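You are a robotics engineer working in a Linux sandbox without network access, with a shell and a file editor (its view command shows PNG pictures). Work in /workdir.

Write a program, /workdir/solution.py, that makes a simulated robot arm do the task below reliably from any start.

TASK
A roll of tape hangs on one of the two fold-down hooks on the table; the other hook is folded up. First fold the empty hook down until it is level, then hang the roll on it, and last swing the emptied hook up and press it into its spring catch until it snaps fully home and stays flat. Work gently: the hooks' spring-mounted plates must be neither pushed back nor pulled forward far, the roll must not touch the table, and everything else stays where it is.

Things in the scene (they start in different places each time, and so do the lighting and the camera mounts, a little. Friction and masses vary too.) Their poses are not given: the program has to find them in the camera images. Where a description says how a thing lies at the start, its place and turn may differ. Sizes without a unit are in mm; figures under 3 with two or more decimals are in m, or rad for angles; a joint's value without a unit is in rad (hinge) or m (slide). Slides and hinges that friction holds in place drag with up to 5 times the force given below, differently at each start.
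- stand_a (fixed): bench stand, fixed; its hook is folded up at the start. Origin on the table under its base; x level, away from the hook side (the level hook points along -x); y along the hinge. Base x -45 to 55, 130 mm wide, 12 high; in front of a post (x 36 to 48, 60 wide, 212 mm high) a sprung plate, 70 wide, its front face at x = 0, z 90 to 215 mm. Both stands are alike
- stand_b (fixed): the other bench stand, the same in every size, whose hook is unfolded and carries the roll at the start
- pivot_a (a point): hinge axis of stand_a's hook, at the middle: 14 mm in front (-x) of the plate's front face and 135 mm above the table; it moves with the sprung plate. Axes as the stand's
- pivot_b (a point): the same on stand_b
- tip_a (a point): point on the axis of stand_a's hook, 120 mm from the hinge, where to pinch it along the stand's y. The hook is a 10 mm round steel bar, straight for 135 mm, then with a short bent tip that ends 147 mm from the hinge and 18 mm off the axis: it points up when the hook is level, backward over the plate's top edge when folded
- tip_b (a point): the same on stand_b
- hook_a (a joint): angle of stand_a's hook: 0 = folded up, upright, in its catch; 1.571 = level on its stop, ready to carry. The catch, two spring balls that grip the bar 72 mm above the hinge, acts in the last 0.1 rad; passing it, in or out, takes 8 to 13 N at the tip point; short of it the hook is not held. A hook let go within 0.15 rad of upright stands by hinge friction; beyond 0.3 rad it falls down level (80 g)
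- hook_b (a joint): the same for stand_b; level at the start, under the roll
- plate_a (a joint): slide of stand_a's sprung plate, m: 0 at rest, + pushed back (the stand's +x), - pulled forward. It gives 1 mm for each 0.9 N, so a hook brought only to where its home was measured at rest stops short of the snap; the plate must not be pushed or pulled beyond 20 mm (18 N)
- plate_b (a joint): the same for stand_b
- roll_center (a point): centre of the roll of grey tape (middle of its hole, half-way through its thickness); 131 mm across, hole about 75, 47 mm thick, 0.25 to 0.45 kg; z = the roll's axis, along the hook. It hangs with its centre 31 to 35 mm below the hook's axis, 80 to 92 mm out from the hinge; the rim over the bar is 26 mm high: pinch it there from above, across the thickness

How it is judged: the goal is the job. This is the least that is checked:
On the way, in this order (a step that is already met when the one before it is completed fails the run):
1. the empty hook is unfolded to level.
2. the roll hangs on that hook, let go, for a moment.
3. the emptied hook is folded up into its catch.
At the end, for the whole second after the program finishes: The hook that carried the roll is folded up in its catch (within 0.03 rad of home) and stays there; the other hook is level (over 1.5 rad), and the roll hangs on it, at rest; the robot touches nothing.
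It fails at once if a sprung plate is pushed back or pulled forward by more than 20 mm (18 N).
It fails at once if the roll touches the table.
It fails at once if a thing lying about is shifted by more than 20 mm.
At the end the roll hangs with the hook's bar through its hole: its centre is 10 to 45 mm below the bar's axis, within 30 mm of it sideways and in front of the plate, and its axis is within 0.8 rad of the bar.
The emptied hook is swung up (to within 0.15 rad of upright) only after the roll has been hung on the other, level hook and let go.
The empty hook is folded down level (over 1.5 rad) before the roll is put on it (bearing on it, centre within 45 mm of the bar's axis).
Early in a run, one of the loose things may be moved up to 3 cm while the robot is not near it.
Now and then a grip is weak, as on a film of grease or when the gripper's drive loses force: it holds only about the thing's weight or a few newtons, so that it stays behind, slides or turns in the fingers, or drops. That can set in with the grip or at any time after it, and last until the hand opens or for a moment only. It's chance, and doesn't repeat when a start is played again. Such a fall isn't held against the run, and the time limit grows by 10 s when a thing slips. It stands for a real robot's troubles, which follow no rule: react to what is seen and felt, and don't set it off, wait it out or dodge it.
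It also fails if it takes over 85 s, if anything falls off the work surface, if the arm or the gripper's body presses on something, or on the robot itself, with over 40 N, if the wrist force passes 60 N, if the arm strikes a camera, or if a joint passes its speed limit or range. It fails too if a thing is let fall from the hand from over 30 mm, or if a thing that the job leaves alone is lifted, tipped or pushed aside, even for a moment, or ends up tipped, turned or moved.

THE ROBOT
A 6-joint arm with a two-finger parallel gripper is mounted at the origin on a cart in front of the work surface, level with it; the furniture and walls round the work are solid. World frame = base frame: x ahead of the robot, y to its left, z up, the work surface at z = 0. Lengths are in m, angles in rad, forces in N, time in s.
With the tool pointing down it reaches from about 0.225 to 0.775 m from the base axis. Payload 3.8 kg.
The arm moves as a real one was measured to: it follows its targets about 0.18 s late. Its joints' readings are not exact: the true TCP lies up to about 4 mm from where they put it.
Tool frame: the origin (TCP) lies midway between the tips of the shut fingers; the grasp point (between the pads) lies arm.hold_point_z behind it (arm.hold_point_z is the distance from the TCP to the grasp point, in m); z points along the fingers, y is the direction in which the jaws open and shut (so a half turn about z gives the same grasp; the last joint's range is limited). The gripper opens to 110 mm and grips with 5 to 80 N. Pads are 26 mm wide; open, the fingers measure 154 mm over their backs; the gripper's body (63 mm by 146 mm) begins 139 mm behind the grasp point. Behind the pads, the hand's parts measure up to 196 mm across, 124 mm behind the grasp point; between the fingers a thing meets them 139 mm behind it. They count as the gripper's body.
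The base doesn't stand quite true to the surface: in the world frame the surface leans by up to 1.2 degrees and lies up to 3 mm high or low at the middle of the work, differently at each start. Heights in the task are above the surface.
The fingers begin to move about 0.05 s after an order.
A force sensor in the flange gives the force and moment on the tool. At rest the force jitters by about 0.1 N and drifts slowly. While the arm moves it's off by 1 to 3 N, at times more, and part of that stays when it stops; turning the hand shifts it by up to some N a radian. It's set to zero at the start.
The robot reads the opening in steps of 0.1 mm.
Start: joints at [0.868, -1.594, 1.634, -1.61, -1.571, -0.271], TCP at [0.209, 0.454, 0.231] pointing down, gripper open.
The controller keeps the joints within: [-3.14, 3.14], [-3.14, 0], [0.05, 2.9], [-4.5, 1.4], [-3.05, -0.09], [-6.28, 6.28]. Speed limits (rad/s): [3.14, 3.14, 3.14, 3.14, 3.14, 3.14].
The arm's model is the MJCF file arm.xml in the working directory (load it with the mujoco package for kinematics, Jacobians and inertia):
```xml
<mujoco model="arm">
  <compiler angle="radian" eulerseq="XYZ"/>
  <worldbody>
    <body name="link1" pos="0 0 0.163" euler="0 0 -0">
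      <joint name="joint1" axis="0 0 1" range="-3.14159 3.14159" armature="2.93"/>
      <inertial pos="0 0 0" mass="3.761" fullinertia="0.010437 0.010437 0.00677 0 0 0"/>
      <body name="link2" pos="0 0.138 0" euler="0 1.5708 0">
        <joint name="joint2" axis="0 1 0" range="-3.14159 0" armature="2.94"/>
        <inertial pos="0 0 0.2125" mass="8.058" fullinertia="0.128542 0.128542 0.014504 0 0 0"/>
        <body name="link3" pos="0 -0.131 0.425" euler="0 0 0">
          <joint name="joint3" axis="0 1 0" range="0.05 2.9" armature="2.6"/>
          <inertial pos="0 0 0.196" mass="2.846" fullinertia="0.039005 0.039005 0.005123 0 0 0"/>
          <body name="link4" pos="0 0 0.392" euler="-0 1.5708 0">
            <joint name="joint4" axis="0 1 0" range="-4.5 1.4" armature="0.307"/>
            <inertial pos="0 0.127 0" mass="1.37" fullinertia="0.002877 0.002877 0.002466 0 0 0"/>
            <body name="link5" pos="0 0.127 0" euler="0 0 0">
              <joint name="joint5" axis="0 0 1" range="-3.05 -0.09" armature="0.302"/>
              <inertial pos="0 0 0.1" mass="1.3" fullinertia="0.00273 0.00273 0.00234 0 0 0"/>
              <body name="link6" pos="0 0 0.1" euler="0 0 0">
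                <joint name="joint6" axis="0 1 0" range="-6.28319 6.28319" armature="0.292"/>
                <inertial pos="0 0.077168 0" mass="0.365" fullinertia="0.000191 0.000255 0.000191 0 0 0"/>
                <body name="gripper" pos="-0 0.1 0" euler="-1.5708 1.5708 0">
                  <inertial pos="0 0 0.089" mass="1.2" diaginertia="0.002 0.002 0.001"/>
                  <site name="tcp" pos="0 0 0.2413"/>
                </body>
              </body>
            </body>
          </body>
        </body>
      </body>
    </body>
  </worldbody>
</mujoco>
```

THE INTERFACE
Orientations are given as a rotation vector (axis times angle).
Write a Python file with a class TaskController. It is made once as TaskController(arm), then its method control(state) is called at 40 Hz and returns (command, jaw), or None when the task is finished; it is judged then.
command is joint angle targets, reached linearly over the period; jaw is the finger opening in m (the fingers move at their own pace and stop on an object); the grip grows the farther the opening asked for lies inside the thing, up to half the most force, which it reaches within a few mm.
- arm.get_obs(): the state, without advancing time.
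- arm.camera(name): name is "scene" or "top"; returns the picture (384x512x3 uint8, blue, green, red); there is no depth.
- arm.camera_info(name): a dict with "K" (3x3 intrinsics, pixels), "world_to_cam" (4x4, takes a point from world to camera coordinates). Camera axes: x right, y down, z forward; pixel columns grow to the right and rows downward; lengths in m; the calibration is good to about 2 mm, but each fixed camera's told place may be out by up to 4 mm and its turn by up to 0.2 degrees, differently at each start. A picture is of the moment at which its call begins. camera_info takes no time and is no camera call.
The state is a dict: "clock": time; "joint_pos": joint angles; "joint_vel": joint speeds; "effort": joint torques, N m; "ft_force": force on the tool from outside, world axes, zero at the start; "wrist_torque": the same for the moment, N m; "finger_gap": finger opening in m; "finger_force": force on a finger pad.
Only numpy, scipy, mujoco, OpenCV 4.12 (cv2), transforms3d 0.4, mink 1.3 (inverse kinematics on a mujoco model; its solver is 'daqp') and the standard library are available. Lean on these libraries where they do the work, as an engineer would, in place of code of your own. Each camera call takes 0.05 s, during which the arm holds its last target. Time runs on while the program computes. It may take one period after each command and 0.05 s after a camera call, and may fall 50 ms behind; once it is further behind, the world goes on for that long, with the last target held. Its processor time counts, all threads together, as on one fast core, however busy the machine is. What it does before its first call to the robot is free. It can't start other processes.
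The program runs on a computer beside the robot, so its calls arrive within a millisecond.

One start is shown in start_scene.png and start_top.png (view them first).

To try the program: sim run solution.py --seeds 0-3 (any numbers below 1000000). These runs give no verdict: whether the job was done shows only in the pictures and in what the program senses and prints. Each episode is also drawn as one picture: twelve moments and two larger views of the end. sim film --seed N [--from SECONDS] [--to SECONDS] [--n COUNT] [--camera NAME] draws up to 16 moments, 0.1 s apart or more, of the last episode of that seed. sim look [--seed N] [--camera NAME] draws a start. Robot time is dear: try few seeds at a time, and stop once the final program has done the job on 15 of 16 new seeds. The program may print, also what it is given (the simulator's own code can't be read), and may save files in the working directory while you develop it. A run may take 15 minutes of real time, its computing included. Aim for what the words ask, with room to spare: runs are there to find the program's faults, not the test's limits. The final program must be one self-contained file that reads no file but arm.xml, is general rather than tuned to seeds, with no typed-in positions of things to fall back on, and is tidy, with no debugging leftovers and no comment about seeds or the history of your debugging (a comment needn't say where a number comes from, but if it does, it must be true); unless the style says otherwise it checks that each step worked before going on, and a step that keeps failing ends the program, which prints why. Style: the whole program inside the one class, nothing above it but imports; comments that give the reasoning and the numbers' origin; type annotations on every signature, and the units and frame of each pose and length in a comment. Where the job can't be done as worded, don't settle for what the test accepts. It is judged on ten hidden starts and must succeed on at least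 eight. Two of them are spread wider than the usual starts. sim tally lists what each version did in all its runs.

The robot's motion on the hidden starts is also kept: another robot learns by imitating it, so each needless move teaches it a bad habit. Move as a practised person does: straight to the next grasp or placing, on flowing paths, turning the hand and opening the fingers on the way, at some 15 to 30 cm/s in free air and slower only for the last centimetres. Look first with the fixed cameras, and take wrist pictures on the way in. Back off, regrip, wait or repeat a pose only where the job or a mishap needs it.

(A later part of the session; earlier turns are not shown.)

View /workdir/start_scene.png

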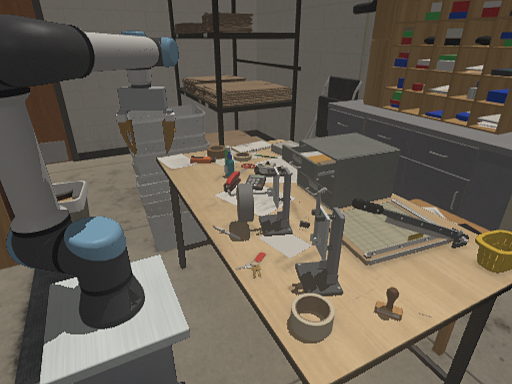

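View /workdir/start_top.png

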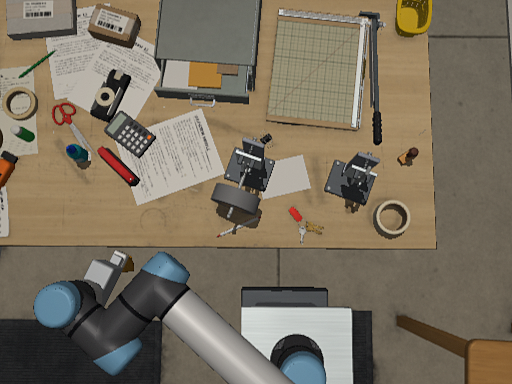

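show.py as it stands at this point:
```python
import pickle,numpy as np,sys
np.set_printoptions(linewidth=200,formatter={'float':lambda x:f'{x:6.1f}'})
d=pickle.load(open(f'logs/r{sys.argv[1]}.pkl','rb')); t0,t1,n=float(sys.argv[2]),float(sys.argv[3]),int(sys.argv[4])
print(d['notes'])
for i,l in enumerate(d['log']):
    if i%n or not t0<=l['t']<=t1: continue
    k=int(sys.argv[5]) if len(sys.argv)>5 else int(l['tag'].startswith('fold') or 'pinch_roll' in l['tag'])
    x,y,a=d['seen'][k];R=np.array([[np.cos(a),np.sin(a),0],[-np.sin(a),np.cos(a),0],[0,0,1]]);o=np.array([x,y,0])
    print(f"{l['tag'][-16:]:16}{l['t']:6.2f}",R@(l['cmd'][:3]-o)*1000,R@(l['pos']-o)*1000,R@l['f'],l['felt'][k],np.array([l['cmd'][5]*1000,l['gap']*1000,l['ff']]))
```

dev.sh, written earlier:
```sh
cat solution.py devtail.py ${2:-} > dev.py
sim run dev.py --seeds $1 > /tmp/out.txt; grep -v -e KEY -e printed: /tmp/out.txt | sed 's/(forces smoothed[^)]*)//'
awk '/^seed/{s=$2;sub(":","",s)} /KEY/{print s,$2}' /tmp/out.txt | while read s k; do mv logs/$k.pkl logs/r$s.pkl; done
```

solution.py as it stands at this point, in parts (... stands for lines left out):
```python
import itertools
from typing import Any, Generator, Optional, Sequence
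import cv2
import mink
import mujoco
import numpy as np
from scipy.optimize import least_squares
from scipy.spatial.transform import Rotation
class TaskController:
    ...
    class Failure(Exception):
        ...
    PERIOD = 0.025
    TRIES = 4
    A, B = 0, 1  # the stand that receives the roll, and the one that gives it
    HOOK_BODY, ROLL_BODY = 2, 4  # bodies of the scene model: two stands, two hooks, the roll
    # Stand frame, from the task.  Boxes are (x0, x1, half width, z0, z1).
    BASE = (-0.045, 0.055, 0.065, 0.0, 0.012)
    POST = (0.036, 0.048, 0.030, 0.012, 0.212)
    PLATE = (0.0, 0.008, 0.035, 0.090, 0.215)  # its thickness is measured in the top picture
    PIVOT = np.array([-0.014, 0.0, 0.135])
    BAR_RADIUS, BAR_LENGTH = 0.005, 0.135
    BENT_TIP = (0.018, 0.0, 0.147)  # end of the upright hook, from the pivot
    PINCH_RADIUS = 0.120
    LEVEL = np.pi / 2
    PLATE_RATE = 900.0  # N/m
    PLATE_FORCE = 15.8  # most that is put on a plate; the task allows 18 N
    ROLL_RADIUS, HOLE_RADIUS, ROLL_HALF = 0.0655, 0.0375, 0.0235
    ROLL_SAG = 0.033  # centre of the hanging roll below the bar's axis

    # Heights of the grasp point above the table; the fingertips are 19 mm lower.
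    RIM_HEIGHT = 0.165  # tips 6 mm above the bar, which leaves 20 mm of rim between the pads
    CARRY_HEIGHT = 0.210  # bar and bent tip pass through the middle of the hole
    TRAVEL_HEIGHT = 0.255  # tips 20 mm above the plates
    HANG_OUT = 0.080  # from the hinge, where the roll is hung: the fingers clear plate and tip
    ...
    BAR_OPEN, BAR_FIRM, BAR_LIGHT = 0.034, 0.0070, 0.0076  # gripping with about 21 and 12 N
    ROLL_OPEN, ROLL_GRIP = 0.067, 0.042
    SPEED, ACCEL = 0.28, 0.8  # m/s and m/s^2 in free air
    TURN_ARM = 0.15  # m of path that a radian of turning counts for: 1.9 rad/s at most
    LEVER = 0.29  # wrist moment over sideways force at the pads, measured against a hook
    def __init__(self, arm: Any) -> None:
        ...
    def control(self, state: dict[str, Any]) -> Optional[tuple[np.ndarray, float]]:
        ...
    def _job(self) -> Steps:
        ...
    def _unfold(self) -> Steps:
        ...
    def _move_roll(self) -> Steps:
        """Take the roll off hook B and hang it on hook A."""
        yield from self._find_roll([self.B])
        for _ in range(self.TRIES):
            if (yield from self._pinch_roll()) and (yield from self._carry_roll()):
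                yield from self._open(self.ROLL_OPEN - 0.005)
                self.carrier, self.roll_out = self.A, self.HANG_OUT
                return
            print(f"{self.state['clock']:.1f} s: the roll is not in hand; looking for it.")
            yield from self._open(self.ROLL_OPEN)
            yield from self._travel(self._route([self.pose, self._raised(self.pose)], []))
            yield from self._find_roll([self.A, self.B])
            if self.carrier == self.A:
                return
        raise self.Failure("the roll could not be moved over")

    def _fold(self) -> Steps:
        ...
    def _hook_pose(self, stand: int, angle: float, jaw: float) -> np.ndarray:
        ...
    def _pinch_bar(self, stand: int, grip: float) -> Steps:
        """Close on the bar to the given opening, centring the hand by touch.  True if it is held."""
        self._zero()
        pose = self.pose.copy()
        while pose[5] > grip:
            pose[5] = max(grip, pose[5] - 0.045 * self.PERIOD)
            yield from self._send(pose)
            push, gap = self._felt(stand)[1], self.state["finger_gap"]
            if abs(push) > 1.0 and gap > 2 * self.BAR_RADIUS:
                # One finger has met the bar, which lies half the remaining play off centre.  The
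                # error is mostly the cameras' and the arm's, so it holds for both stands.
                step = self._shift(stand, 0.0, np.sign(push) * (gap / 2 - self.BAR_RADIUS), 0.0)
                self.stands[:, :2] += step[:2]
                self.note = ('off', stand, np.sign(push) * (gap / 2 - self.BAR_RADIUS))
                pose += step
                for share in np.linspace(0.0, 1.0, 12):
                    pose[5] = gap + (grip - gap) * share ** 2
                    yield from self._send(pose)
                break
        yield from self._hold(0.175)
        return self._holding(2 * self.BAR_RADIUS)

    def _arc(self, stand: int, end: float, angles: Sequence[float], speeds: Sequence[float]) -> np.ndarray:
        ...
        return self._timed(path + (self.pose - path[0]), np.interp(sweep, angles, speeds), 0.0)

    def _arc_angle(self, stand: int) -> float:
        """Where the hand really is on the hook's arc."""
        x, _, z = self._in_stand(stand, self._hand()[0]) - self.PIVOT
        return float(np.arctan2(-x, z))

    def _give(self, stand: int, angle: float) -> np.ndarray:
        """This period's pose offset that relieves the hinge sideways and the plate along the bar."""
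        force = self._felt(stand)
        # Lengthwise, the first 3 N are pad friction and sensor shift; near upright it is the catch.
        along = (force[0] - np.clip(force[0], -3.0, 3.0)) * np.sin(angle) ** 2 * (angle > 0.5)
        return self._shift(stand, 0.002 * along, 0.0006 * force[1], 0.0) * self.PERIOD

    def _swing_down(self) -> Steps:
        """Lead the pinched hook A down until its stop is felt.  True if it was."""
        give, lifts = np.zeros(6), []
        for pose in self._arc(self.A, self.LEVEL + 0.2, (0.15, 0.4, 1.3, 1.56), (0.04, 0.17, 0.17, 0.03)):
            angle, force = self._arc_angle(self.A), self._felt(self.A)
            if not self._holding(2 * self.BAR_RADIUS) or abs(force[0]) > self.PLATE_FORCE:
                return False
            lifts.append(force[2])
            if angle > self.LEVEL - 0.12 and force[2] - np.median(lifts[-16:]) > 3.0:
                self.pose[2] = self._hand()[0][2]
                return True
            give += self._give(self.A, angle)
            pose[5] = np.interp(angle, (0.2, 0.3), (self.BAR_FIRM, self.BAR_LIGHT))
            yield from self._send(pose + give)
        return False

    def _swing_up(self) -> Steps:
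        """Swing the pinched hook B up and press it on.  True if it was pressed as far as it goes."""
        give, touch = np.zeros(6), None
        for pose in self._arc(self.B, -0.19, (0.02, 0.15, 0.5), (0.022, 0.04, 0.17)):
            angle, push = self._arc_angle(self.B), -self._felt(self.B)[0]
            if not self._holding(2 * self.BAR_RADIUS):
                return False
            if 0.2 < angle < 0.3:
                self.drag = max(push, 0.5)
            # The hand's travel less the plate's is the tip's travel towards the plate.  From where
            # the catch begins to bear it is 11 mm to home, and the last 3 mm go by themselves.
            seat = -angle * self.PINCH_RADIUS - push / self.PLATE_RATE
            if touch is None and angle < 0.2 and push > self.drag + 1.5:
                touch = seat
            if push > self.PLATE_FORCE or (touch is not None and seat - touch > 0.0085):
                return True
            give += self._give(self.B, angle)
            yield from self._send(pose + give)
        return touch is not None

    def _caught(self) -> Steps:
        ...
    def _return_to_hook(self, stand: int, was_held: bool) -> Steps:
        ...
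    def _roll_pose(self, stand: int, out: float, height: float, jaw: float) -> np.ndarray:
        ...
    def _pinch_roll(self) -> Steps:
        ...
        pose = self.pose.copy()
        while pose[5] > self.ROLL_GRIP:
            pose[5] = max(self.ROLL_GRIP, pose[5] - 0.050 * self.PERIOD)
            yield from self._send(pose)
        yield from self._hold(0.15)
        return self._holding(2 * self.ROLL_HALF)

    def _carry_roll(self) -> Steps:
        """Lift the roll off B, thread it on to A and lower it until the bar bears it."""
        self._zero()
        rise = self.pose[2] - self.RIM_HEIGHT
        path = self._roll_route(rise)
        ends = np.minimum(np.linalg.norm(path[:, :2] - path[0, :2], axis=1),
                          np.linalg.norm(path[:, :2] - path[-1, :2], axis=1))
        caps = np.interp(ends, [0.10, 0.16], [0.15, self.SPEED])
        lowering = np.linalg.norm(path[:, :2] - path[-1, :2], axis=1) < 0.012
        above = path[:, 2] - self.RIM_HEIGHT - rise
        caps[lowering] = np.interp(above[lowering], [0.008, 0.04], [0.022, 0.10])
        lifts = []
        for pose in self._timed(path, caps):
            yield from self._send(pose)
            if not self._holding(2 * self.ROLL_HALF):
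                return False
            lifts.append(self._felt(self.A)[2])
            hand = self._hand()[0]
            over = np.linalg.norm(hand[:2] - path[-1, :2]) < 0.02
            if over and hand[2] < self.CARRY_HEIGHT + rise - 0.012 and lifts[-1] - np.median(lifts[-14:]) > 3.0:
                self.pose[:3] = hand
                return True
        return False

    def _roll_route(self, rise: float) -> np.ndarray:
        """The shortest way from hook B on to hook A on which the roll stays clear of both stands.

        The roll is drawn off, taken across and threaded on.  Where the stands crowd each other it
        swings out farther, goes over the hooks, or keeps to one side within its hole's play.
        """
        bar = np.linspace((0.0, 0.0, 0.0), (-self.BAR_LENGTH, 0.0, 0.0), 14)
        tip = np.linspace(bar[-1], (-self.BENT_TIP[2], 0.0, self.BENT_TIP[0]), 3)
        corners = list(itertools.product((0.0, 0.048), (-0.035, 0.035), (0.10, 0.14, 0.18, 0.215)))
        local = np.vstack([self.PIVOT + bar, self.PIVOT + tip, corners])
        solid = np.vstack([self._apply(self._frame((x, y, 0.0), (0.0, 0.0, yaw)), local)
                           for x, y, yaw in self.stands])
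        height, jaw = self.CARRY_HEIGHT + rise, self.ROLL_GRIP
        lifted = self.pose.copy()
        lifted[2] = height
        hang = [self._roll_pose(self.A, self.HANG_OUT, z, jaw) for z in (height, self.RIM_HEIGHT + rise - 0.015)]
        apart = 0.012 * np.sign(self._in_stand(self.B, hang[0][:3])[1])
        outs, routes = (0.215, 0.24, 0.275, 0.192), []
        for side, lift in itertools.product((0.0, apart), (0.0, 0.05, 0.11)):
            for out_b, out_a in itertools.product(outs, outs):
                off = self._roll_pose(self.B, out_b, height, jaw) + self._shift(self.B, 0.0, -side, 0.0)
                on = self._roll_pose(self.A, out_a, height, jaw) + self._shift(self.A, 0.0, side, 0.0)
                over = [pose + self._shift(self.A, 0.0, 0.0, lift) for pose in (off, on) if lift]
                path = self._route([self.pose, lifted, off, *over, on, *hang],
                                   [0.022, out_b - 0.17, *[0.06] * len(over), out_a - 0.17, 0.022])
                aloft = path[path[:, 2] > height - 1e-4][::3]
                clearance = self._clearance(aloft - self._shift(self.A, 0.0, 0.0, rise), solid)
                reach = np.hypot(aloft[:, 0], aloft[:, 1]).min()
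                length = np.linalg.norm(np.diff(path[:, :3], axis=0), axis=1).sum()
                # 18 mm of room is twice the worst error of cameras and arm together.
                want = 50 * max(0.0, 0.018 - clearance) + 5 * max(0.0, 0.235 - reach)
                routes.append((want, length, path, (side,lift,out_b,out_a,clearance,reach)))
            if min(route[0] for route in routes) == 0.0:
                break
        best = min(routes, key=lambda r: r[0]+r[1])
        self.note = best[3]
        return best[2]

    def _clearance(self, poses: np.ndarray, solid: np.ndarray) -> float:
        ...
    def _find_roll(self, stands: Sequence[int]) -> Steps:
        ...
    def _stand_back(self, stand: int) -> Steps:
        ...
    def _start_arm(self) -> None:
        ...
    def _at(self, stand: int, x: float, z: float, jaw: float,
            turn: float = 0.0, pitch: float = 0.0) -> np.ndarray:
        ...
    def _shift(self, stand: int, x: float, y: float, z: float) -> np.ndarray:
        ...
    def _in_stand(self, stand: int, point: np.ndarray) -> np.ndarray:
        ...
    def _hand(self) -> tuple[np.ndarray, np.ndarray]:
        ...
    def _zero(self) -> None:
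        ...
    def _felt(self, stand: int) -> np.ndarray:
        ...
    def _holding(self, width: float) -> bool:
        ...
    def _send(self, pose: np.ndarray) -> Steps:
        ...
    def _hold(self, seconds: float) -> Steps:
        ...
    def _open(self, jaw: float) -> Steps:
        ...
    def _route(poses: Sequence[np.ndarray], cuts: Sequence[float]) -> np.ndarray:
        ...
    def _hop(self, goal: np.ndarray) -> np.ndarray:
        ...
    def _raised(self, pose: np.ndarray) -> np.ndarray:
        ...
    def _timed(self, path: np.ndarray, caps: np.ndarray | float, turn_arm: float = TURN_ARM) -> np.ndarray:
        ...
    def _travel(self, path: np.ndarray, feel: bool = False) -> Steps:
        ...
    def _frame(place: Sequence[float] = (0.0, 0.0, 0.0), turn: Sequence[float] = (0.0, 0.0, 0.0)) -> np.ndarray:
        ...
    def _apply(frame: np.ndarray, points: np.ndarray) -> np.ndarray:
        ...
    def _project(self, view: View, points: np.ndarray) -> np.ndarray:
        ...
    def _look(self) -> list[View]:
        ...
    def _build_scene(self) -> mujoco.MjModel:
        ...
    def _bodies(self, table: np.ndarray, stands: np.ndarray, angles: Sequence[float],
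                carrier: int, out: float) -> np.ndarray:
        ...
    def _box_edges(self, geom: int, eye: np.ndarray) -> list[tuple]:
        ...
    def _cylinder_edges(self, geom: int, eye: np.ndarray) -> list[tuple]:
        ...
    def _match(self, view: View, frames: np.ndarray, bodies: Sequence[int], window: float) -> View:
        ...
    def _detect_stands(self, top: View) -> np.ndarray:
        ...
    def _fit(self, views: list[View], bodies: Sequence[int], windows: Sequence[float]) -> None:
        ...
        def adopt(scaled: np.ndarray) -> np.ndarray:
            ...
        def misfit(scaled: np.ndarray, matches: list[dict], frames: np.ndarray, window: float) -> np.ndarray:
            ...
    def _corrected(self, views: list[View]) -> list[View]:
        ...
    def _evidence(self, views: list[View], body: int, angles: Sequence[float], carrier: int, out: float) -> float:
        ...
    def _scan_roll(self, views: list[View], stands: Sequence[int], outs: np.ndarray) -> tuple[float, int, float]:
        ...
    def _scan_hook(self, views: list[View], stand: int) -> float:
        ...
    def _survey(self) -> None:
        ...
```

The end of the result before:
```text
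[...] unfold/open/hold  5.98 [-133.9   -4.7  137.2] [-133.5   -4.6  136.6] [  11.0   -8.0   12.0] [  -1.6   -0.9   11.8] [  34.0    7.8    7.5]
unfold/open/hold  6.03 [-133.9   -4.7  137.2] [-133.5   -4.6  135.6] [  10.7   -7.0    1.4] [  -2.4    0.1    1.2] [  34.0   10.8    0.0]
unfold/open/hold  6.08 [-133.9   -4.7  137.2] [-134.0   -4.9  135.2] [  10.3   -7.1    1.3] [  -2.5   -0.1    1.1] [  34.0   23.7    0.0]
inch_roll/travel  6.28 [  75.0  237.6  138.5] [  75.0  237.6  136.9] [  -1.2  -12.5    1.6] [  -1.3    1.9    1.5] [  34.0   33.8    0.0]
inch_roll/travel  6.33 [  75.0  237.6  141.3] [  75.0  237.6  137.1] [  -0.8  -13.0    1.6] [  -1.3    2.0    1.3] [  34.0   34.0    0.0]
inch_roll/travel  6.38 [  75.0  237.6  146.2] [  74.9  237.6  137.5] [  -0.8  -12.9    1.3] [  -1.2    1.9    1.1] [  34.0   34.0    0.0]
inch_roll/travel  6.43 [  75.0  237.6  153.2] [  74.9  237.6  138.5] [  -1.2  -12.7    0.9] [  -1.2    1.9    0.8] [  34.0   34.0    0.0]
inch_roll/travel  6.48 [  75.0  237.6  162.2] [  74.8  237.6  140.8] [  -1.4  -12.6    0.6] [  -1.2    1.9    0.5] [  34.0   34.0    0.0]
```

```bash
cd /workdir; python - <<'E'
s=open('solution.py').read()
a=s.index('    def _give'); b=s.index('    def _swing_down')
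s=s[:a]+'''    def _give(self, stand: int, angle: float) -> np.ndarray:
        """This period's pose offset that relieves the hinge sideways and along the bar."""
        force, bar = self._felt(stand), np.array([-np.sin(angle), 0.0, np.cos(angle)])
        along = force @ bar - np.clip(force @ bar, -2.0, 2.0)  # the first 2 N may be sensor error
        # Gains in m/s per N, low enough for the arm's lag; the soft plate allows a higher one.
        speed = (0.0010 + 0.0012 * bar[0] ** 2) * along * bar + (0.0, 0.0006 * force[1], 0.0)
        return self._shift(stand, *speed) * self.PERIOD

'''+s[b:]
s=s.replace('''                step = self._shift(stand, 0.0, np.sign(push) * (gap / 2 - self.BAR_RADIUS), 0.0)
''','''                # The pad has given about 1 mm for 4 N as well.
                step = self._shift(stand, 0.0, np.sign(push) * (gap / 2 - self.BAR_RADIUS) + push / 4000, 0.0)
''')
s=s.replace("self._arc(self.B, -0.19, (0.02, 0.15, 0.5), (0.022, 0.04, 0.17))","self._arc(self.B, -0.27, (-0.03, 0.12, 0.5), (0.024, 0.045, 0.17))")
open('solution.py','w').write(s)
E
bash dev.sh 4-11 | grep -v drawn; python summ.py 4 5 6 7 8 9 10 11
```

```text
seed 4: ran (24.42 s, 0.72 s of it while the program computed)
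  peaks : {'wrist_N': 13.83, 'joint_speed': 0.45}
    Done at 23.1 s.
seed 5: ran (27.29 s, 0.57 s of it while the program computed)
  peaks : {'wrist_N': 12.54, 'joint_speed': 0.42}
    Done at 26.0 s.
seed 6: ran (24.17 s, 0.62 s of it while the program computed)
  peaks : {'wrist_N': 12.72, 'joint_speed': 0.46}
    Done at 22.9 s.
seed 7: ran (24.46 s, 0.71 s of it while the program computed)
  peaks : {'wrist_N': 12.03, 'joint_speed': 0.46}
    Done at 23.2 s.
seed 8: ran (24.41 s, 0.58 s of it while the program computed)
  peaks : {'wrist_N': 11.19, 'joint_speed': 0.43}
    Done at 23.1 s.
seed 9: ran (23.55 s, 0.5 s of it while the program computed)
  peaks : {'wrist_N': 13.21, 'joint_speed': 0.45}
    Done at 22.2 s.
seed 10: ran (25.76 s, 0.46 s of it while the program computed)
  peaks : {'wrist_N': 11.47, 'joint_speed': 0.51}
    Done at 24.5 s.
seed 11: ran (23.21 s, 0.48 s of it while the program computed)
  peaks : {'wrist_N': 12.23, 'joint_speed': 0.6}
    Done at 21.9 s.
8 run
4: T=23.1 off[] pull 6.7 at -9.4 lat 4.7 stopz 127.1 | pickz 165.1 hor 3.1 putz 165.8 | drag 5.3 ff 11 push 13.6 umax 23.4 home 11.8 tug 7.1 [(0.89, 1.0, 0.086)]
5: T=26.0 off[] pull 6.7 at -9.5 lat 4.4 stopz 124.9 | pickz 165.0 hor 2.5 putz 161.2 | drag 3.3 ff 12 push 13.8 umax 13.9 home 2.6 tug 5.3 [(0.847, 1.0, 0.084)]
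6: T=22.9 off[(0, -0.4)] pull 7.0 at -10.3 lat 2.7 stopz 131.9 | pickz 165.0 hor 1.6 putz 166.6 | drag 3.1 ff 11 push 13.1 umax 17.5 home 6.7 tug 4.9 [(0.894, 1.0, 0.09)]
7: T=23.1 off[(1, -0.4)] pull 5.4 at -7.8 lat 3.8 stopz 127.9 | pickz 165.0 hor 1.2 putz 165.9 | drag 3.3 ff 9 push 12.7 umax 17.2 home 7.9 tug 4.6 [(0.757, 1.0, 0.088)]
8: T=23.1 off[(0, 1.6), (1, -1.6)] pull 4.6 at -6.7 lat 4.2 stopz 128.5 | pickz 165.1 hor 1.7 putz 165.3 | drag 3.5 ff 11 push 11.4 umax 16.2 home 7.4 tug 5.0 [(0.864, 1.0, 0.088)]
9: T=22.2 off[(0, -1.0), (1, 0.4)] pull 6.4 at -9.4 lat 1.7 stopz 130.6 | pickz 165.0 hor 2.6 putz 166.5 | drag 2.2 ff 11 push 14.1 umax 16.3 home 5.3 tug 4.0 [(0.832, 1.0, 0.088)]
10: T=24.4 off[(0, -3.2)] pull 6.1 at -9.2 lat 5.5 stopz 129.5 | pickz 165.1 hor 2.7 putz 165.5 | drag 3.5 ff 10 push 11.5 umax 16.3 home 7.3 tug 4.8 [(0.827, 1.0, 0.084)]
11: T=21.9 off[(0, 3.2)] pull 5.1 at -7.6 lat 5.6 stopz 124.1 | pickz 165.2 hor 3.4 putz 166.7 | drag 5.4 ff 10 push 11.4 umax 24.6 home 16.6 tug 6.5 [(0.836, 1.0, 0.086)]
```

```bash
cd /workdir; python show.py 11 17 21.3 3 | cut -c1-200;  python show.py 4 18.5 22.5 4 | cut -c1-200; sim film --seed 11 --from 17.5 --to 23 --n 8 --camera scene
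```

```text
[0.8167447253077202, ('off', 0, np.float64(0.0032199999999999998)), (0.8359674240190322, 1, np.float64(0.08600000000000005)), (0.0, 0.0, 0.192, 0.24, 0.019539090847933257, np.float64(0.420327758750570
fold/pinch_bar   17.03 [-133.3    3.7  135.0] [-133.3    3.7  135.0] [  -3.3    1.7    0.6] [   0.0   -0.0    0.3] [  10.4   15.3    0.0]
fold/pinch_bar   17.11 [-133.3    3.7  135.0] [-133.3    3.7  135.0] [  -3.3    2.2    0.4] [   0.0   -0.0    0.0] [   7.6   12.1    0.0]
d/pinch_bar/hold 17.18 [-133.3    3.7  135.0] [-133.3    3.5  135.0] [  -2.9   -0.6    0.5] [   0.0   -2.5    0.2] [   7.6    8.9    2.4]
d/pinch_bar/hold 17.26 [-133.3    3.7  135.0] [-133.3    3.4  135.0] [  -3.2   -0.1    1.1] [   0.0   -2.5    0.7] [   7.6    7.9    6.3]
fold/swing_up    17.33 [-133.3    3.6  136.1] [-133.3    3.4  135.0] [  -3.0   -0.5    0.7] [  -0.0   -2.5    0.4] [   7.6    7.8    7.6]
fold/swing_up    17.41 [-133.2    3.5  141.3] [-133.4    3.4  135.1] [  -3.0   -0.0   -0.2] [   0.1   -2.3   -0.5] [   7.6    7.8    7.9]
fold/swing_up    17.48 [-132.3    3.4  151.0] [-133.4    3.3  136.3] [  -2.9    0.3   -1.4] [   0.1   -1.8   -1.8] [   7.6    7.8    7.9]
fold/swing_up    17.56 [-129.9    3.3  163.4] [-133.3    3.3  140.2] [  -2.7    0.7   -2.5] [  -0.2   -1.3   -2.8] [   7.6    7.8    7.9]
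fold/swing_up    17.63 [-126.2    3.2  175.6] [-132.5    3.2  147.5] [  -3.1    0.3   -2.4] [  -0.7   -1.3   -2.8] [   7.6    7.8    7.9]
fold/swing_up    17.71 [-121.3    3.2  187.4] [-130.6    3.2  157.5] [  -3.8    0.3   -2.4] [  -1.2   -1.4   -2.7] [   7.6    7.8    8.2]
fold/swing_up    17.78 [-115.1    3.1  198.5] [-127.5    3.2  168.7] [  -3.8    1.0   -0.9] [  -1.6   -1.3   -1.3] [   7.6    7.8    8.6]
fold/swing_up    17.86 [-107.8    3.1  209.0] [-123.3    3.2  180.1] [  -4.9   -0.0   -1.3] [  -1.9   -1.1   -1.6] [   7.6    7.8    9.3]
fold/swing_up    17.93 [ -99.5    3.0  218.6] [-117.9    3.2  191.3] [  -5.2    0.8   -1.1] [  -2.2   -0.7   -1.5] [   7.6    7.8   10.1]
fold/swing_up    18.01 [ -90.1    3.0  227.2] [-111.4    3.2  202.0] [  -5.1    0.6   -1.9] [  -2.4   -0.1   -2.2] [   7.6    7.8   10.8]
fold/swing_up    18.08 [ -79.9    3.0  234.8] [-103.7    3.3  212.0] [  -6.0    1.9   -1.1] [  -2.9    0.4   -1.4] [   7.6    7.8   11.4]
fold/swing_up    18.16 [ -69.0    3.1  241.3] [ -95.1    3.3  221.2] [  -6.7    1.6   -1.0] [  -3.5    1.0   -1.3] [   7.6    7.8   11.9]
fold/swing_up    18.23 [ -58.9    3.1  246.0] [ -85.6    3.4  229.5] [  -7.4    3.6   -0.9] [  -4.2    1.3   -1.2] [   7.6    7.8   11.8]
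fold/swing_up    18.31 [ -50.4    3.2  249.2] [ -75.4    3.4  236.6] [  -7.8    3.0    1.0] [  -4.8    1.6    0.6] [   7.6    7.8   11.5]
fold/swing_up    18.38 [ -43.5    3.3  251.5] [ -65.6    3.5  242.2] [  -7.9    3.1    3.1] [  -5.3    1.8    2.8] [   7.6    7.8   11.3]
fold/swing_up    18.46 [ -37.7    3.4  253.1] [ -56.6    3.6  246.5] [  -8.5    3.5    3.8] [  -5.7    2.1    3.5] [   7.6    7.8   11.2]
fold/swing_up    18.53 [ -33.0    3.5  254.4] [ -48.9    3.7  249.6] [  -7.4    3.3    6.1] [  -5.7    2.2    5.7] [   7.6    7.8   11.1]
fold/swing_up    18.61 [ -29.2    3.6  255.4] [ -42.4    3.7  252.0] [  -8.3    3.6    6.9] [  -5.4    2.2    6.6] [   7.6    7.8   11.1]
fold/swing_up    18.68 [ -26.0    3.7  256.2] [ -36.9    3.8  253.7] [  -7.5    3.6    6.5] [  -5.0    2.1    6.1] [   7.6    7.8   11.1]
fold/swing_up    18.76 [ -23.0    3.7  256.8] [ -32.4    3.9  254.9] [  -7.2    4.1    7.0] [  -4.6    2.0    6.6] [   7.6    7.8   11.1]
fold/swing_up    18.83 [ -20.3    3.8  257.3] [ -28.7    3.9  255.9] [  -6.6    3.5    6.2] [  -4.3    1.9    5.9] [   7.6    7.8   11.1]
fold/swing_up    18.91 [ -17.8    3.9  257.7] [ -25.4    4.0  256.6] [  -5.9    3.9    5.0] [  -3.8    1.7    4.6] [   7.6    7.8   11.1]
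fold/swing_up    18.98 [ -15.5    4.0  258.0] [ -22.4    4.1  257.3] [  -6.3    3.0    5.3] [  -3.8    1.4    4.9] [   7.6    7.8   11.1]
fold/swing_up    19.06 [ -13.3    4.0  258.2] [ -19.7    4.1  257.7] [  -5.9    2.9    4.4] [  -3.5    1.2    4.1] [   7.6    7.8   11.1]
fold/swing_up    19.13 [ -11.4    4.1  258.4] [ -17.2    4.2  258.0] [  -5.8    3.0    4.8] [  -3.4    1.0    4.5] [   7.6    7.8   11.1]
fold/swing_up    19.21 [  -9.6    4.1  258.5] [ -14.9    4.2  258.3] [  -5.4    3.6    4.5] [  -3.2    0.9    4.2] [   7.6    7.8   11.1]
fold/swing_up    19.28 [  -7.8    4.2  258.5] [ -12.9    4.2  258.5] [  -5.8    3.0    4.4] [  -3.3    0.8    4.1] [   7.6    7.8   11.2]
fold/swing_up    19.36 [  -6.0    4.2  258.6] [ -10.9    4.3  258.6] [  -5.9    2.4    4.3] [  -3.2    0.7    4.0] [   7.6    7.8   11.2]
fold/swing_up    19.43 [  -4.2    4.2  258.6] [  -9.0    4.3  258.8] [  -5.8    2.8    3.9] [  -3.1    0.6    3.5] [   7.6    7.8   11.2]
fold/swing_up    19.51 [  -2.4    4.3  258.6] [  -7.2    4.3  258.8] [  -6.9    1.9    4.3] [  -3.9    0.5    4.0] [   7.6    7.8   11.2]
fold/swing_up    19.58 [  -0.6    4.3  258.5] [  -5.5    4.4  258.8] [  -7.4    1.9    5.0] [  -4.9    0.3    4.6] [   7.6    7.8   11.2]
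fold/swing_up    19.66 [   1.2    4.3  258.5] [  -3.8    4.4  258.8] [  -8.3    2.0    5.3] [  -6.1    0.2    5.0] [   7.6    7.8   11.2]
fold/swing_up    19.73 [   3.0    4.3  258.5] [  -2.1    4.4  258.8] [  -9.1    1.5    5.4] [  -7.0    0.1    5.0] [   7.6    7.8   11.2]
fold/swing_up    19.81 [   4.8    4.3  258.4] [  -0.4    4.4  258.8] [  -9.9    2.0    5.7] [  -8.2   -0.0    5.4] [   7.6    7.8   11.2]
fold/swing_up    19.88 [   6.6    4.3  258.3] [   1.3    4.5  258.8] [ -11.5    1.5    6.6] [  -9.3   -0.1    6.3] [   7.6    7.8   11.2]
fold/swing_up    19.96 [   8.4    4.3  258.2] [   3.0    4.5  258.7] [ -12.3    1.3    7.0] [ -10.2   -0.1    6.7] [   7.6    7.8   11.1]
fold/swing_up    20.03 [  10.2    4.3  258.1] [   4.8    4.5  258.7] [ -12.8    1.5    6.9] [ -10.8   -0.1    6.6] [   7.6    7.8   11.0]
fold/swing_up    20.11 [  12.0    4.3  258.0] [   6.5    4.5  258.6] [ -13.0    2.1    6.9] [ -11.1   -0.1    6.6] [   7.6    7.8   10.9]
fold/swing_up    20.18 [  13.8    4.3  257.8] [   8.3    4.5  258.5] [ -12.7    1.8    7.8] [ -10.4    0.1    7.5] [   7.6    7.8   10.7]
fold/caught      20.26 [   7.0    4.5  258.5] [  10.3    4.5  258.4] [ -12.1    2.5    5.4] [  -9.8    0.5    5.1] [   7.6    7.8    9.6]
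fold/caught      20.33 [   4.0    4.5  258.5] [   9.9    4.6  258.4] [  -9.0    2.2    4.6] [  -6.5    0.6    4.2] [   7.6    7.8    9.8]
fold/caught      20.41 [   1.0    4.5  258.5] [   7.8    4.6  258.4] [  -6.3    1.3    2.5] [  -4.6    0.3    2.2] [   7.6    7.8    9.8]
fold/caught      20.48 [  -2.0    4.5  258.5] [   5.3    4.6  258.4] [  -4.8    2.2    0.9] [  -2.2    0.1    0.6] [   7.6    7.8    9.8]
fold/caught      20.56 [  -5.0    4.5  258.5] [   2.6    4.5  258.5] [  -2.7    1.7   -0.4] [   0.3    0.1   -0.7] [   7.6    7.8    9.9]
fold/caught      20.63 [  -8.0    4.5  258.5] [  -0.1    4.5  258.5] [   0.4    1.5   -1.2] [   2.8    0.2   -1.5] [   7.6    7.8    9.9]
fold/caught      20.71 [ -10.7    4.5  258.5] [  -2.8    4.5  258.5] [   1.7    2.1   -1.8] [   5.2    0.2   -2.2] [   7.6    7.8   10.0]
fold/open/hold   20.78 [  -5.6    4.5  258.6] [  -5.6    4.5  258.6] [   3.8    2.0   -1.9] [   7.3    0.3   -2.2] [  34.0    7.8   10.0]
fold/open/hold   20.86 [  -5.6    4.5  258.6] [  -7.7    4.4  258.7] [  -4.4    1.7    0.2] [  -1.0   -0.1   -0.2] [  34.0   10.8    0.0]
fold/travel      20.93 [  -6.1    4.5  259.0] [  -7.4    4.5  258.6] [  -3.0    1.8    0.6] [  -0.0    0.0    0.3] [  34.0   27.9    0.0]
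fold/travel      21.01 [  -8.8    4.5  261.0] [  -6.5    4.5  258.6] [  -3.1    2.0   -0.1] [   0.2    0.0   -0.4] [  34.0   32.7    0.0]
fold/travel      21.08 [ -15.4    4.5  265.9] [  -6.7    4.5  259.0] [  -2.6    1.6   -0.1] [   0.4    0.1   -0.4] [  34.0   33.7    0.0]
fold/travel      21.16 [ -23.6    4.5  272.1] [  -8.9    4.4  260.6] [  -1.1    1.8   -0.1] [   0.5   -0.0   -0.4] [  34.0   34.0    0.0]
fold/travel      21.23 [ -30.1    4.5  277.0] [ -13.6    4.4  264.2] [  -2.6    2.0    0.0] [   0.3   -0.0   -0.3] [  34.0   34.0    0.0]
[0.900479150191075, (0.889684028718243, 1, np.float64(0.08600000000000005)), (0.0, 0.0, 0.192, 0.192, 0.020500000000000008, np.float64(0.3961061923628246))]
fold/swing_up    18.52 [-132.9   -0.0  151.0] [-134.1    0.0  136.3] [  -0.7    5.5   -1.9] [  -0.0   -0.1   -2.4] [   7.6    7.8    7.8]
fold/swing_up    18.62 [-129.5   -0.0  167.5] [-133.9    0.1  142.3] [  -1.1    6.7   -2.9] [  -0.5    0.1   -3.4] [   7.6    7.8    7.7]
fold/swing_up    18.73 [-123.8    0.0  183.5] [-132.1    0.1  154.0] [  -1.0    6.6   -2.3] [  -1.1    0.5   -2.9] [   7.6    7.8    7.9]
fold/swing_up    18.82 [-115.8    0.1  198.5] [-128.2    0.1  168.7] [  -2.0    6.7   -3.6] [  -1.6    0.9   -4.2] [   7.6    7.8    8.3]
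fold/swing_up    18.93 [-105.8    0.1  212.3] [-122.3    0.2  183.9] [  -2.4    8.1   -1.5] [  -1.9    1.3   -2.1] [   7.6    7.8    9.0]
fold/swing_up    19.02 [ -94.0    0.2  224.4] [-114.3    0.2  198.6] [  -2.7    8.4   -1.4] [  -2.2    1.7   -1.9] [   7.6    7.8    9.8]
fold/swing_up    19.12 [ -80.6    0.3  234.8] [-104.4    0.4  212.1] [  -3.2    8.1   -2.1] [  -2.7    2.1   -2.6] [   7.6    7.8   10.4]
fold/swing_up    19.23 [ -66.1    0.5  243.1] [ -92.6    0.5  224.1] [  -4.3    8.4   -1.0] [  -3.6    2.4   -1.5] [   7.6    7.8   11.0]
fold/swing_up    19.32 [ -53.7    0.6  248.3] [ -79.4    0.6  234.3] [  -3.8    7.6    1.1] [  -4.5    2.7    0.6] [   7.6    7.8   11.4]
fold/swing_up    19.43 [ -44.1    0.8  251.4] [ -66.2    0.8  242.2] [  -5.8    8.3    1.8] [  -5.1    2.9    1.2] [   7.6    7.8   11.2]
fold/swing_up    19.52 [ -36.6    1.0  253.3] [ -54.5    0.9  247.5] [  -5.6    8.4    4.2] [  -5.5    2.8    3.6] [   7.6    7.8   11.0]
fold/swing_up    19.62 [ -31.0    1.1  254.8] [ -45.0    1.1  251.0] [  -4.7    8.6    6.5] [  -5.4    2.5    5.9] [   7.6    7.8   10.9]
fold/swing_up    19.73 [ -26.5    1.3  255.8] [ -37.5    1.2  253.3] [  -5.4    7.3    5.8] [  -5.0    2.1    5.2] [   7.6    7.8   10.8]
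fold/swing_up    19.82 [ -22.6    1.4  256.5] [ -31.6    1.3  254.9] [  -4.9    7.6    6.0] [  -4.5    1.6    5.5] [   7.6    7.8   10.8]
fold/swing_up    19.93 [ -19.1    1.4  257.0] [ -26.9    1.4  255.9] [  -4.1    7.9    4.6] [  -4.2    1.3    4.1] [   7.6    7.8   10.7]
fold/swing_up    20.02 [ -15.9    1.5  257.3] [ -22.9    1.5  256.7] [  -3.5    7.2    4.4] [  -3.9    0.9    3.8] [   7.6    7.8   10.7]
fold/swing_up    20.12 [ -13.1    1.6  257.5] [ -19.3    1.5  257.2] [  -4.0    7.2    4.4] [  -3.7    0.8    3.8] [   7.6    7.8   10.7]
fold/swing_up    20.23 [ -10.6    1.6  257.7] [ -16.1    1.6  257.5] [  -3.0    7.1    4.6] [  -3.5    0.7    4.1] [   7.6    7.8   10.7]
fold/swing_up    20.32 [  -8.2    1.6  257.8] [ -13.3    1.6  257.7] [  -3.2    6.6    4.3] [  -3.4    0.6    3.7] [   7.6    7.8   10.7]
fold/swing_up    20.43 [  -5.8    1.7  257.8] [ -10.8    1.7  257.9] [  -3.6    6.5    3.9] [  -4.2    0.5    3.3] [   7.6    7.8   10.7]
fold/swing_up    20.52 [  -3.4    1.7  257.7] [  -8.5    1.7  257.9] [  -5.4    6.5    4.0] [  -5.7    0.4    3.5] [   7.6    7.8   10.7]
fold/swing_up    20.62 [  -1.1    1.7  257.7] [  -6.2    1.7  257.9] [  -7.0    6.4    5.0] [  -7.3    0.3    4.5] [   7.6    7.8   10.7]
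fold/swing_up    20.73 [   1.3    1.7  257.6] [  -3.9    1.8  257.9] [  -8.8    6.2    5.8] [  -8.9    0.2    5.3] [   7.6    7.8   10.7]
fold/swing_up    20.82 [   3.7    1.7  257.5] [  -1.6    1.8  257.9] [  -9.8    6.2    6.5] [ -10.3    0.2    5.9] [   7.6    7.8   10.8]
fold/swing_up    20.93 [   6.2    1.7  257.4] [   0.7    1.8  257.8] [ -11.2    6.1    6.5] [ -11.5    0.2    6.0] [   7.6    7.8   10.8]
fold/swing_up    21.02 [   8.6    1.8  257.3] [   3.0    1.8  257.8] [ -13.3    6.4    7.3] [ -12.9    0.3    6.7] [   7.6    7.8   10.8]
fold/swing_up    21.12 [  11.0    1.8  257.2] [   5.3    1.9  257.7] [ -13.0    6.6    8.0] [ -13.1    0.2    7.5] [   7.6    7.8   10.8]
fold/caught      21.23 [   7.5    1.9  257.6] [   7.9    1.9  257.6] [  -7.9    6.6    6.1] [  -8.4    0.4    5.6] [   7.6    7.8   10.8]
fold/caught      21.32 [   3.9    1.9  257.6] [   9.2    1.9  257.5] [  -9.1    6.2    7.2] [  -9.9    0.3    6.7] [   7.6    7.8   10.8]
fold/caught      21.43 [  -0.1    1.9  257.6] [   6.6    1.8  257.6] [  -7.0    6.2    3.5] [  -7.5   -0.5    2.9] [   7.6    7.8   10.8]
fold/caught      21.52 [  -4.1    1.9  257.6] [   3.2    1.8  257.6] [  -4.3    5.7    2.1] [  -4.3   -0.8    1.6] [   7.6    7.8   10.8]
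fold/caught      21.62 [  -8.1    1.9  257.6] [  -0.4    1.8  257.7] [  -0.7    5.5    1.4] [  -1.0   -0.9    0.9] [   7.6    7.8   10.8]
fold/caught      21.73 [ -11.4    1.9  257.6] [  -4.1    1.7  257.7] [   1.9    5.1    0.4] [   2.4   -1.0   -0.2] [   7.6    7.8   10.8]
fold/caught      21.82 [ -11.6    1.9  257.6] [  -7.6    1.7  257.8] [   4.5    5.3   -1.0] [   5.2   -1.2   -1.5] [   7.6    7.8   10.8]
fold/caught      21.93 [ -11.6    1.9  257.6] [  -9.7    1.7  257.9] [   5.5    5.2   -0.3] [   6.7   -1.2   -0.9] [   7.6    7.8   10.7]
fold/open/hold   22.02 [ -10.3    1.7  257.9] [ -10.5    1.7  257.9] [   6.4    5.7   -0.2] [   7.4   -1.1   -0.8] [  34.0    7.8   10.7]
fold/open/hold   22.12 [ -10.3    1.7  257.9] [ -10.9    1.8  257.7] [  -0.3    6.2   -0.2] [  -0.1    0.0   -0.7] [  34.0   23.7    0.0]
fold/travel      22.23 [ -13.6    1.7  260.3] [ -10.6    1.7  257.8] [  -0.1    6.4    0.1] [   0.1   -0.0   -0.4] [  34.0   32.7    0.0]
fold/travel      22.32 [ -23.0    1.7  267.4] [ -11.7    1.7  258.6] [   0.2    6.4   -0.6] [   0.3   -0.0   -1.2] [  34.0   33.8    0.0]
fold/travel      22.43 [ -32.9    1.7  274.8] [ -16.4    1.7  262.1] [   0.4    6.5   -1.0] [   0.3   -0.1   -1.6] [  34.0   34.0    0.0]
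picture: /workdir/pics/part_0_11.png
```

```bash
cd /workdir; python - <<'E'
s=open('solution.py').read()
s=s.replace("    PINCH_RADIUS = 0.120\n","    PINCH_RADIUS = 0.126  # the pads cover the tip point and the bend, about which the bar tends to pivot\n")
s=s.replace('''            if 0.2 < angle < 0.3:
                self.drag = max(push, 0.5)
''','''            if touch is None and angle < 0.3 < self.hook_angle[self.B]:
                drag = min(drag, push)
                self.drag = max(drag, 1.5)
''').replace("give, touch = np.zeros(6), None","give, touch, drag = np.zeros(6), None, np.inf")
a=s.index('    def _carry_roll'); b=s.index('    def _roll_route')
s=s[:a]+'''    def _carry_roll(self) -> Steps:
        """Lift the roll off B, thread it on to A and lower it.  True once the bar bears it."""
        self._zero()
        rise, gap = self.pose[2] - self.RIM_HEIGHT, self.state["finger_gap"]
        path = self._roll_route(rise)
        from_b, to_a = (np.linalg.norm(path[:, :2] - path[end, :2], axis=1) for end in (0, -1))
        caps = np.interp(np.minimum(from_b, to_a), (0.10, 0.16), (0.15, self.SPEED))  # slower on a hook
        lowering = to_a < 0.012
        caps[lowering] = np.interp(path[lowering, 2] - self.RIM_HEIGHT - rise, (0.006, 0.04), (0.025, 0.11))
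        poses, forces = self._timed(path, caps), []
        for i, pose in enumerate(poses):
            yield from self._send(pose)
            if not self._holding(2 * self.ROLL_HALF):
                return False
            # A sound grip keeps its opening to 0.1 mm.  One that gives is taken to the nearer hook.
            if abs(self.state["finger_gap"] - gap) > 0.0004 and i < 0.4 * len(poses):
                yield from self._travel(np.vstack([poses[i::-1], path[0]]), feel=True)
                return False
            forces.append(self._felt(self.A))
            jolt, hand = forces[-1] - np.median(forces[-14:], axis=0), self._hand()[0]
            if hand[2] < self.CARRY_HEIGHT + rise - 0.012 and np.linalg.norm(hand[:2] - path[-1, :2]) < 0.02:
                if jolt[2] > 3.0:
                    self.pose[:3] = hand
                    return True
            elif np.hypot(jolt[0], jolt[1]) > 6.0:
                yield from self._travel(np.vstack([poses[max(i - 7, 0)::-1], path[0]]), feel=True)
                return False
        return False

'''+s[b:]
open('solution.py','w').write(s)
E
python - <<'E'
import pickle,numpy as np
for s in range(12):
    L=[l for l in pickle.load(open(f'/workdir/logs/r{s}.pkl','rb'))['log'] if 'carry' in l['tag']]
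    g=np.array([l['gap'] for l in L])*1000; print(s,g[0].round(2),g.min().round(2),g.max().round(2),min(l['ff'] for l in L),len(L))
E
cat > inj1.py <<'E'

_B2=TaskController
class TaskController(_B2):
    # rule: (tag, ticks into that phase, jaw) once each, lasting until the hand opens
    RULES=[('swing_down',2,0.0092),('carry_roll',0,0.0468),('swing_up',75,0.0092)]
    def control(self,s):
        out=super().control(s)
        if out is None: return None
        if not hasattr(self,'fired'): self.fired=set(); self.count={}; self.weak=None
        tag=self.log[-1]['tag']
        for k,(t,n,j,*cond) in enumerate(self.RULES):
            if t in tag and k not in self.fired and all(c in self.fired for c in cond) and self.weak is None:
                self.count[k]=self.count.get(k,0)+1
                if self.count[k]>n: self.fired.add(k); self.weak=j; print('inject',t,round(s['clock'],1))
        if 'open' in tag: self.weak=None
        return out if self.weak is None else (out[0],max(out[1],self.weak))
E
sed "s/    RULES=.*/    RULES=[('swing_down',45,0.0125),('carry_roll',12,0.0472),('swing_up',30,0.0125)]/" inj1.py > inj2.py
bash dev.sh 12 inj1.py; bash dev.sh 13 inj2.py;  python summ.py 12 13
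```

```text
0 44.66 44.66 44.66 39.98210302472614 199
1 44.66 44.66 44.66 39.98506829030248 202
2 44.66 43.98 44.66 39.25905553901572 211
3 44.66 44.66 44.66 39.97772864880298 165
4 44.66 44.66 44.66 39.96380335832612 174
5 44.8 44.8 44.8 39.94895418153483 222
6 44.66 44.66 44.66 39.949805262176596 182
7 44.66 44.25 44.66 33.09067375972795 163
8 44.66 44.66 44.66 39.98685229386666 180
9 44.66 44.66 44.66 39.965187073977404 156
10 44.66 44.11 44.66 36.00163279552692 216
11 44.66 44.66 44.66 39.95099120007808 164
seed 12: ran (40.79 s, 0.69 s of it while the program computed)
  peaks : {'wrist_N': 11.3, 'joint_speed': 0.48}
    inject swing_down 5.1
    7.9 s: lost the hook of stand a; taking it again.
    9.4 s: lost the hook of stand a; taking it again.
    inject carry_roll 20.2
    20.5 s: the roll is not in hand; looking for it.
    inject swing_up 34.4
    35.3 s: lost the hook of stand b; taking it again.
    Done at 39.5 s.
seed 12 drawn, picture: /workdir/pics/film_41_12.png
1 run
seed 13: ran (46.34 s, 0.67 s of it while the program computed)
  peaks : {'wrist_N': 18.88, 'joint_speed': 0.44}
    inject swing_down 5.4
    7.1 s: lost the hook of stand a; taking it again.
    8.6 s: lost the hook of stand a; taking it again.
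    inject carry_roll 19.1
    19.6 s: the roll is not in hand; looking for it.
    inject swing_up 31.1
    33.7 s: lost the hook of stand b; taking it again.
    35.3 s: lost the hook of stand b; taking it again.
    Done at 45.0 s.
seed 13 drawn, picture: /workdir/pics/film_42_13.png
1 run
12: T=39.5 off[(0, -0.4), (1, -2.7), (1, 1.0)] pull 4.4 at -6.9 lat 1.5 stopz 131.9 | pickz 165.0 hor 2.3 putz 165.3 | drag 2.1 ff 11 push 11.4 umax 13.9 home 5.7 tug 3.9 [(0.906, 1.0, 0.084), (0.596, 1.0, 0.082)]
13: T=45.0 off[(0, -1.6)] pull 5.9 at -8.5 lat 4.9 stopz 129.3 | pickz 165.0 hor 3.1 putz 164.1 | drag 1.1 ff 12 push 10.6 umax 29.7 home 7.2 tug 4.0 [(0.871, 1.0, 0.084), (0.409, 1.0, 0.08)]
```

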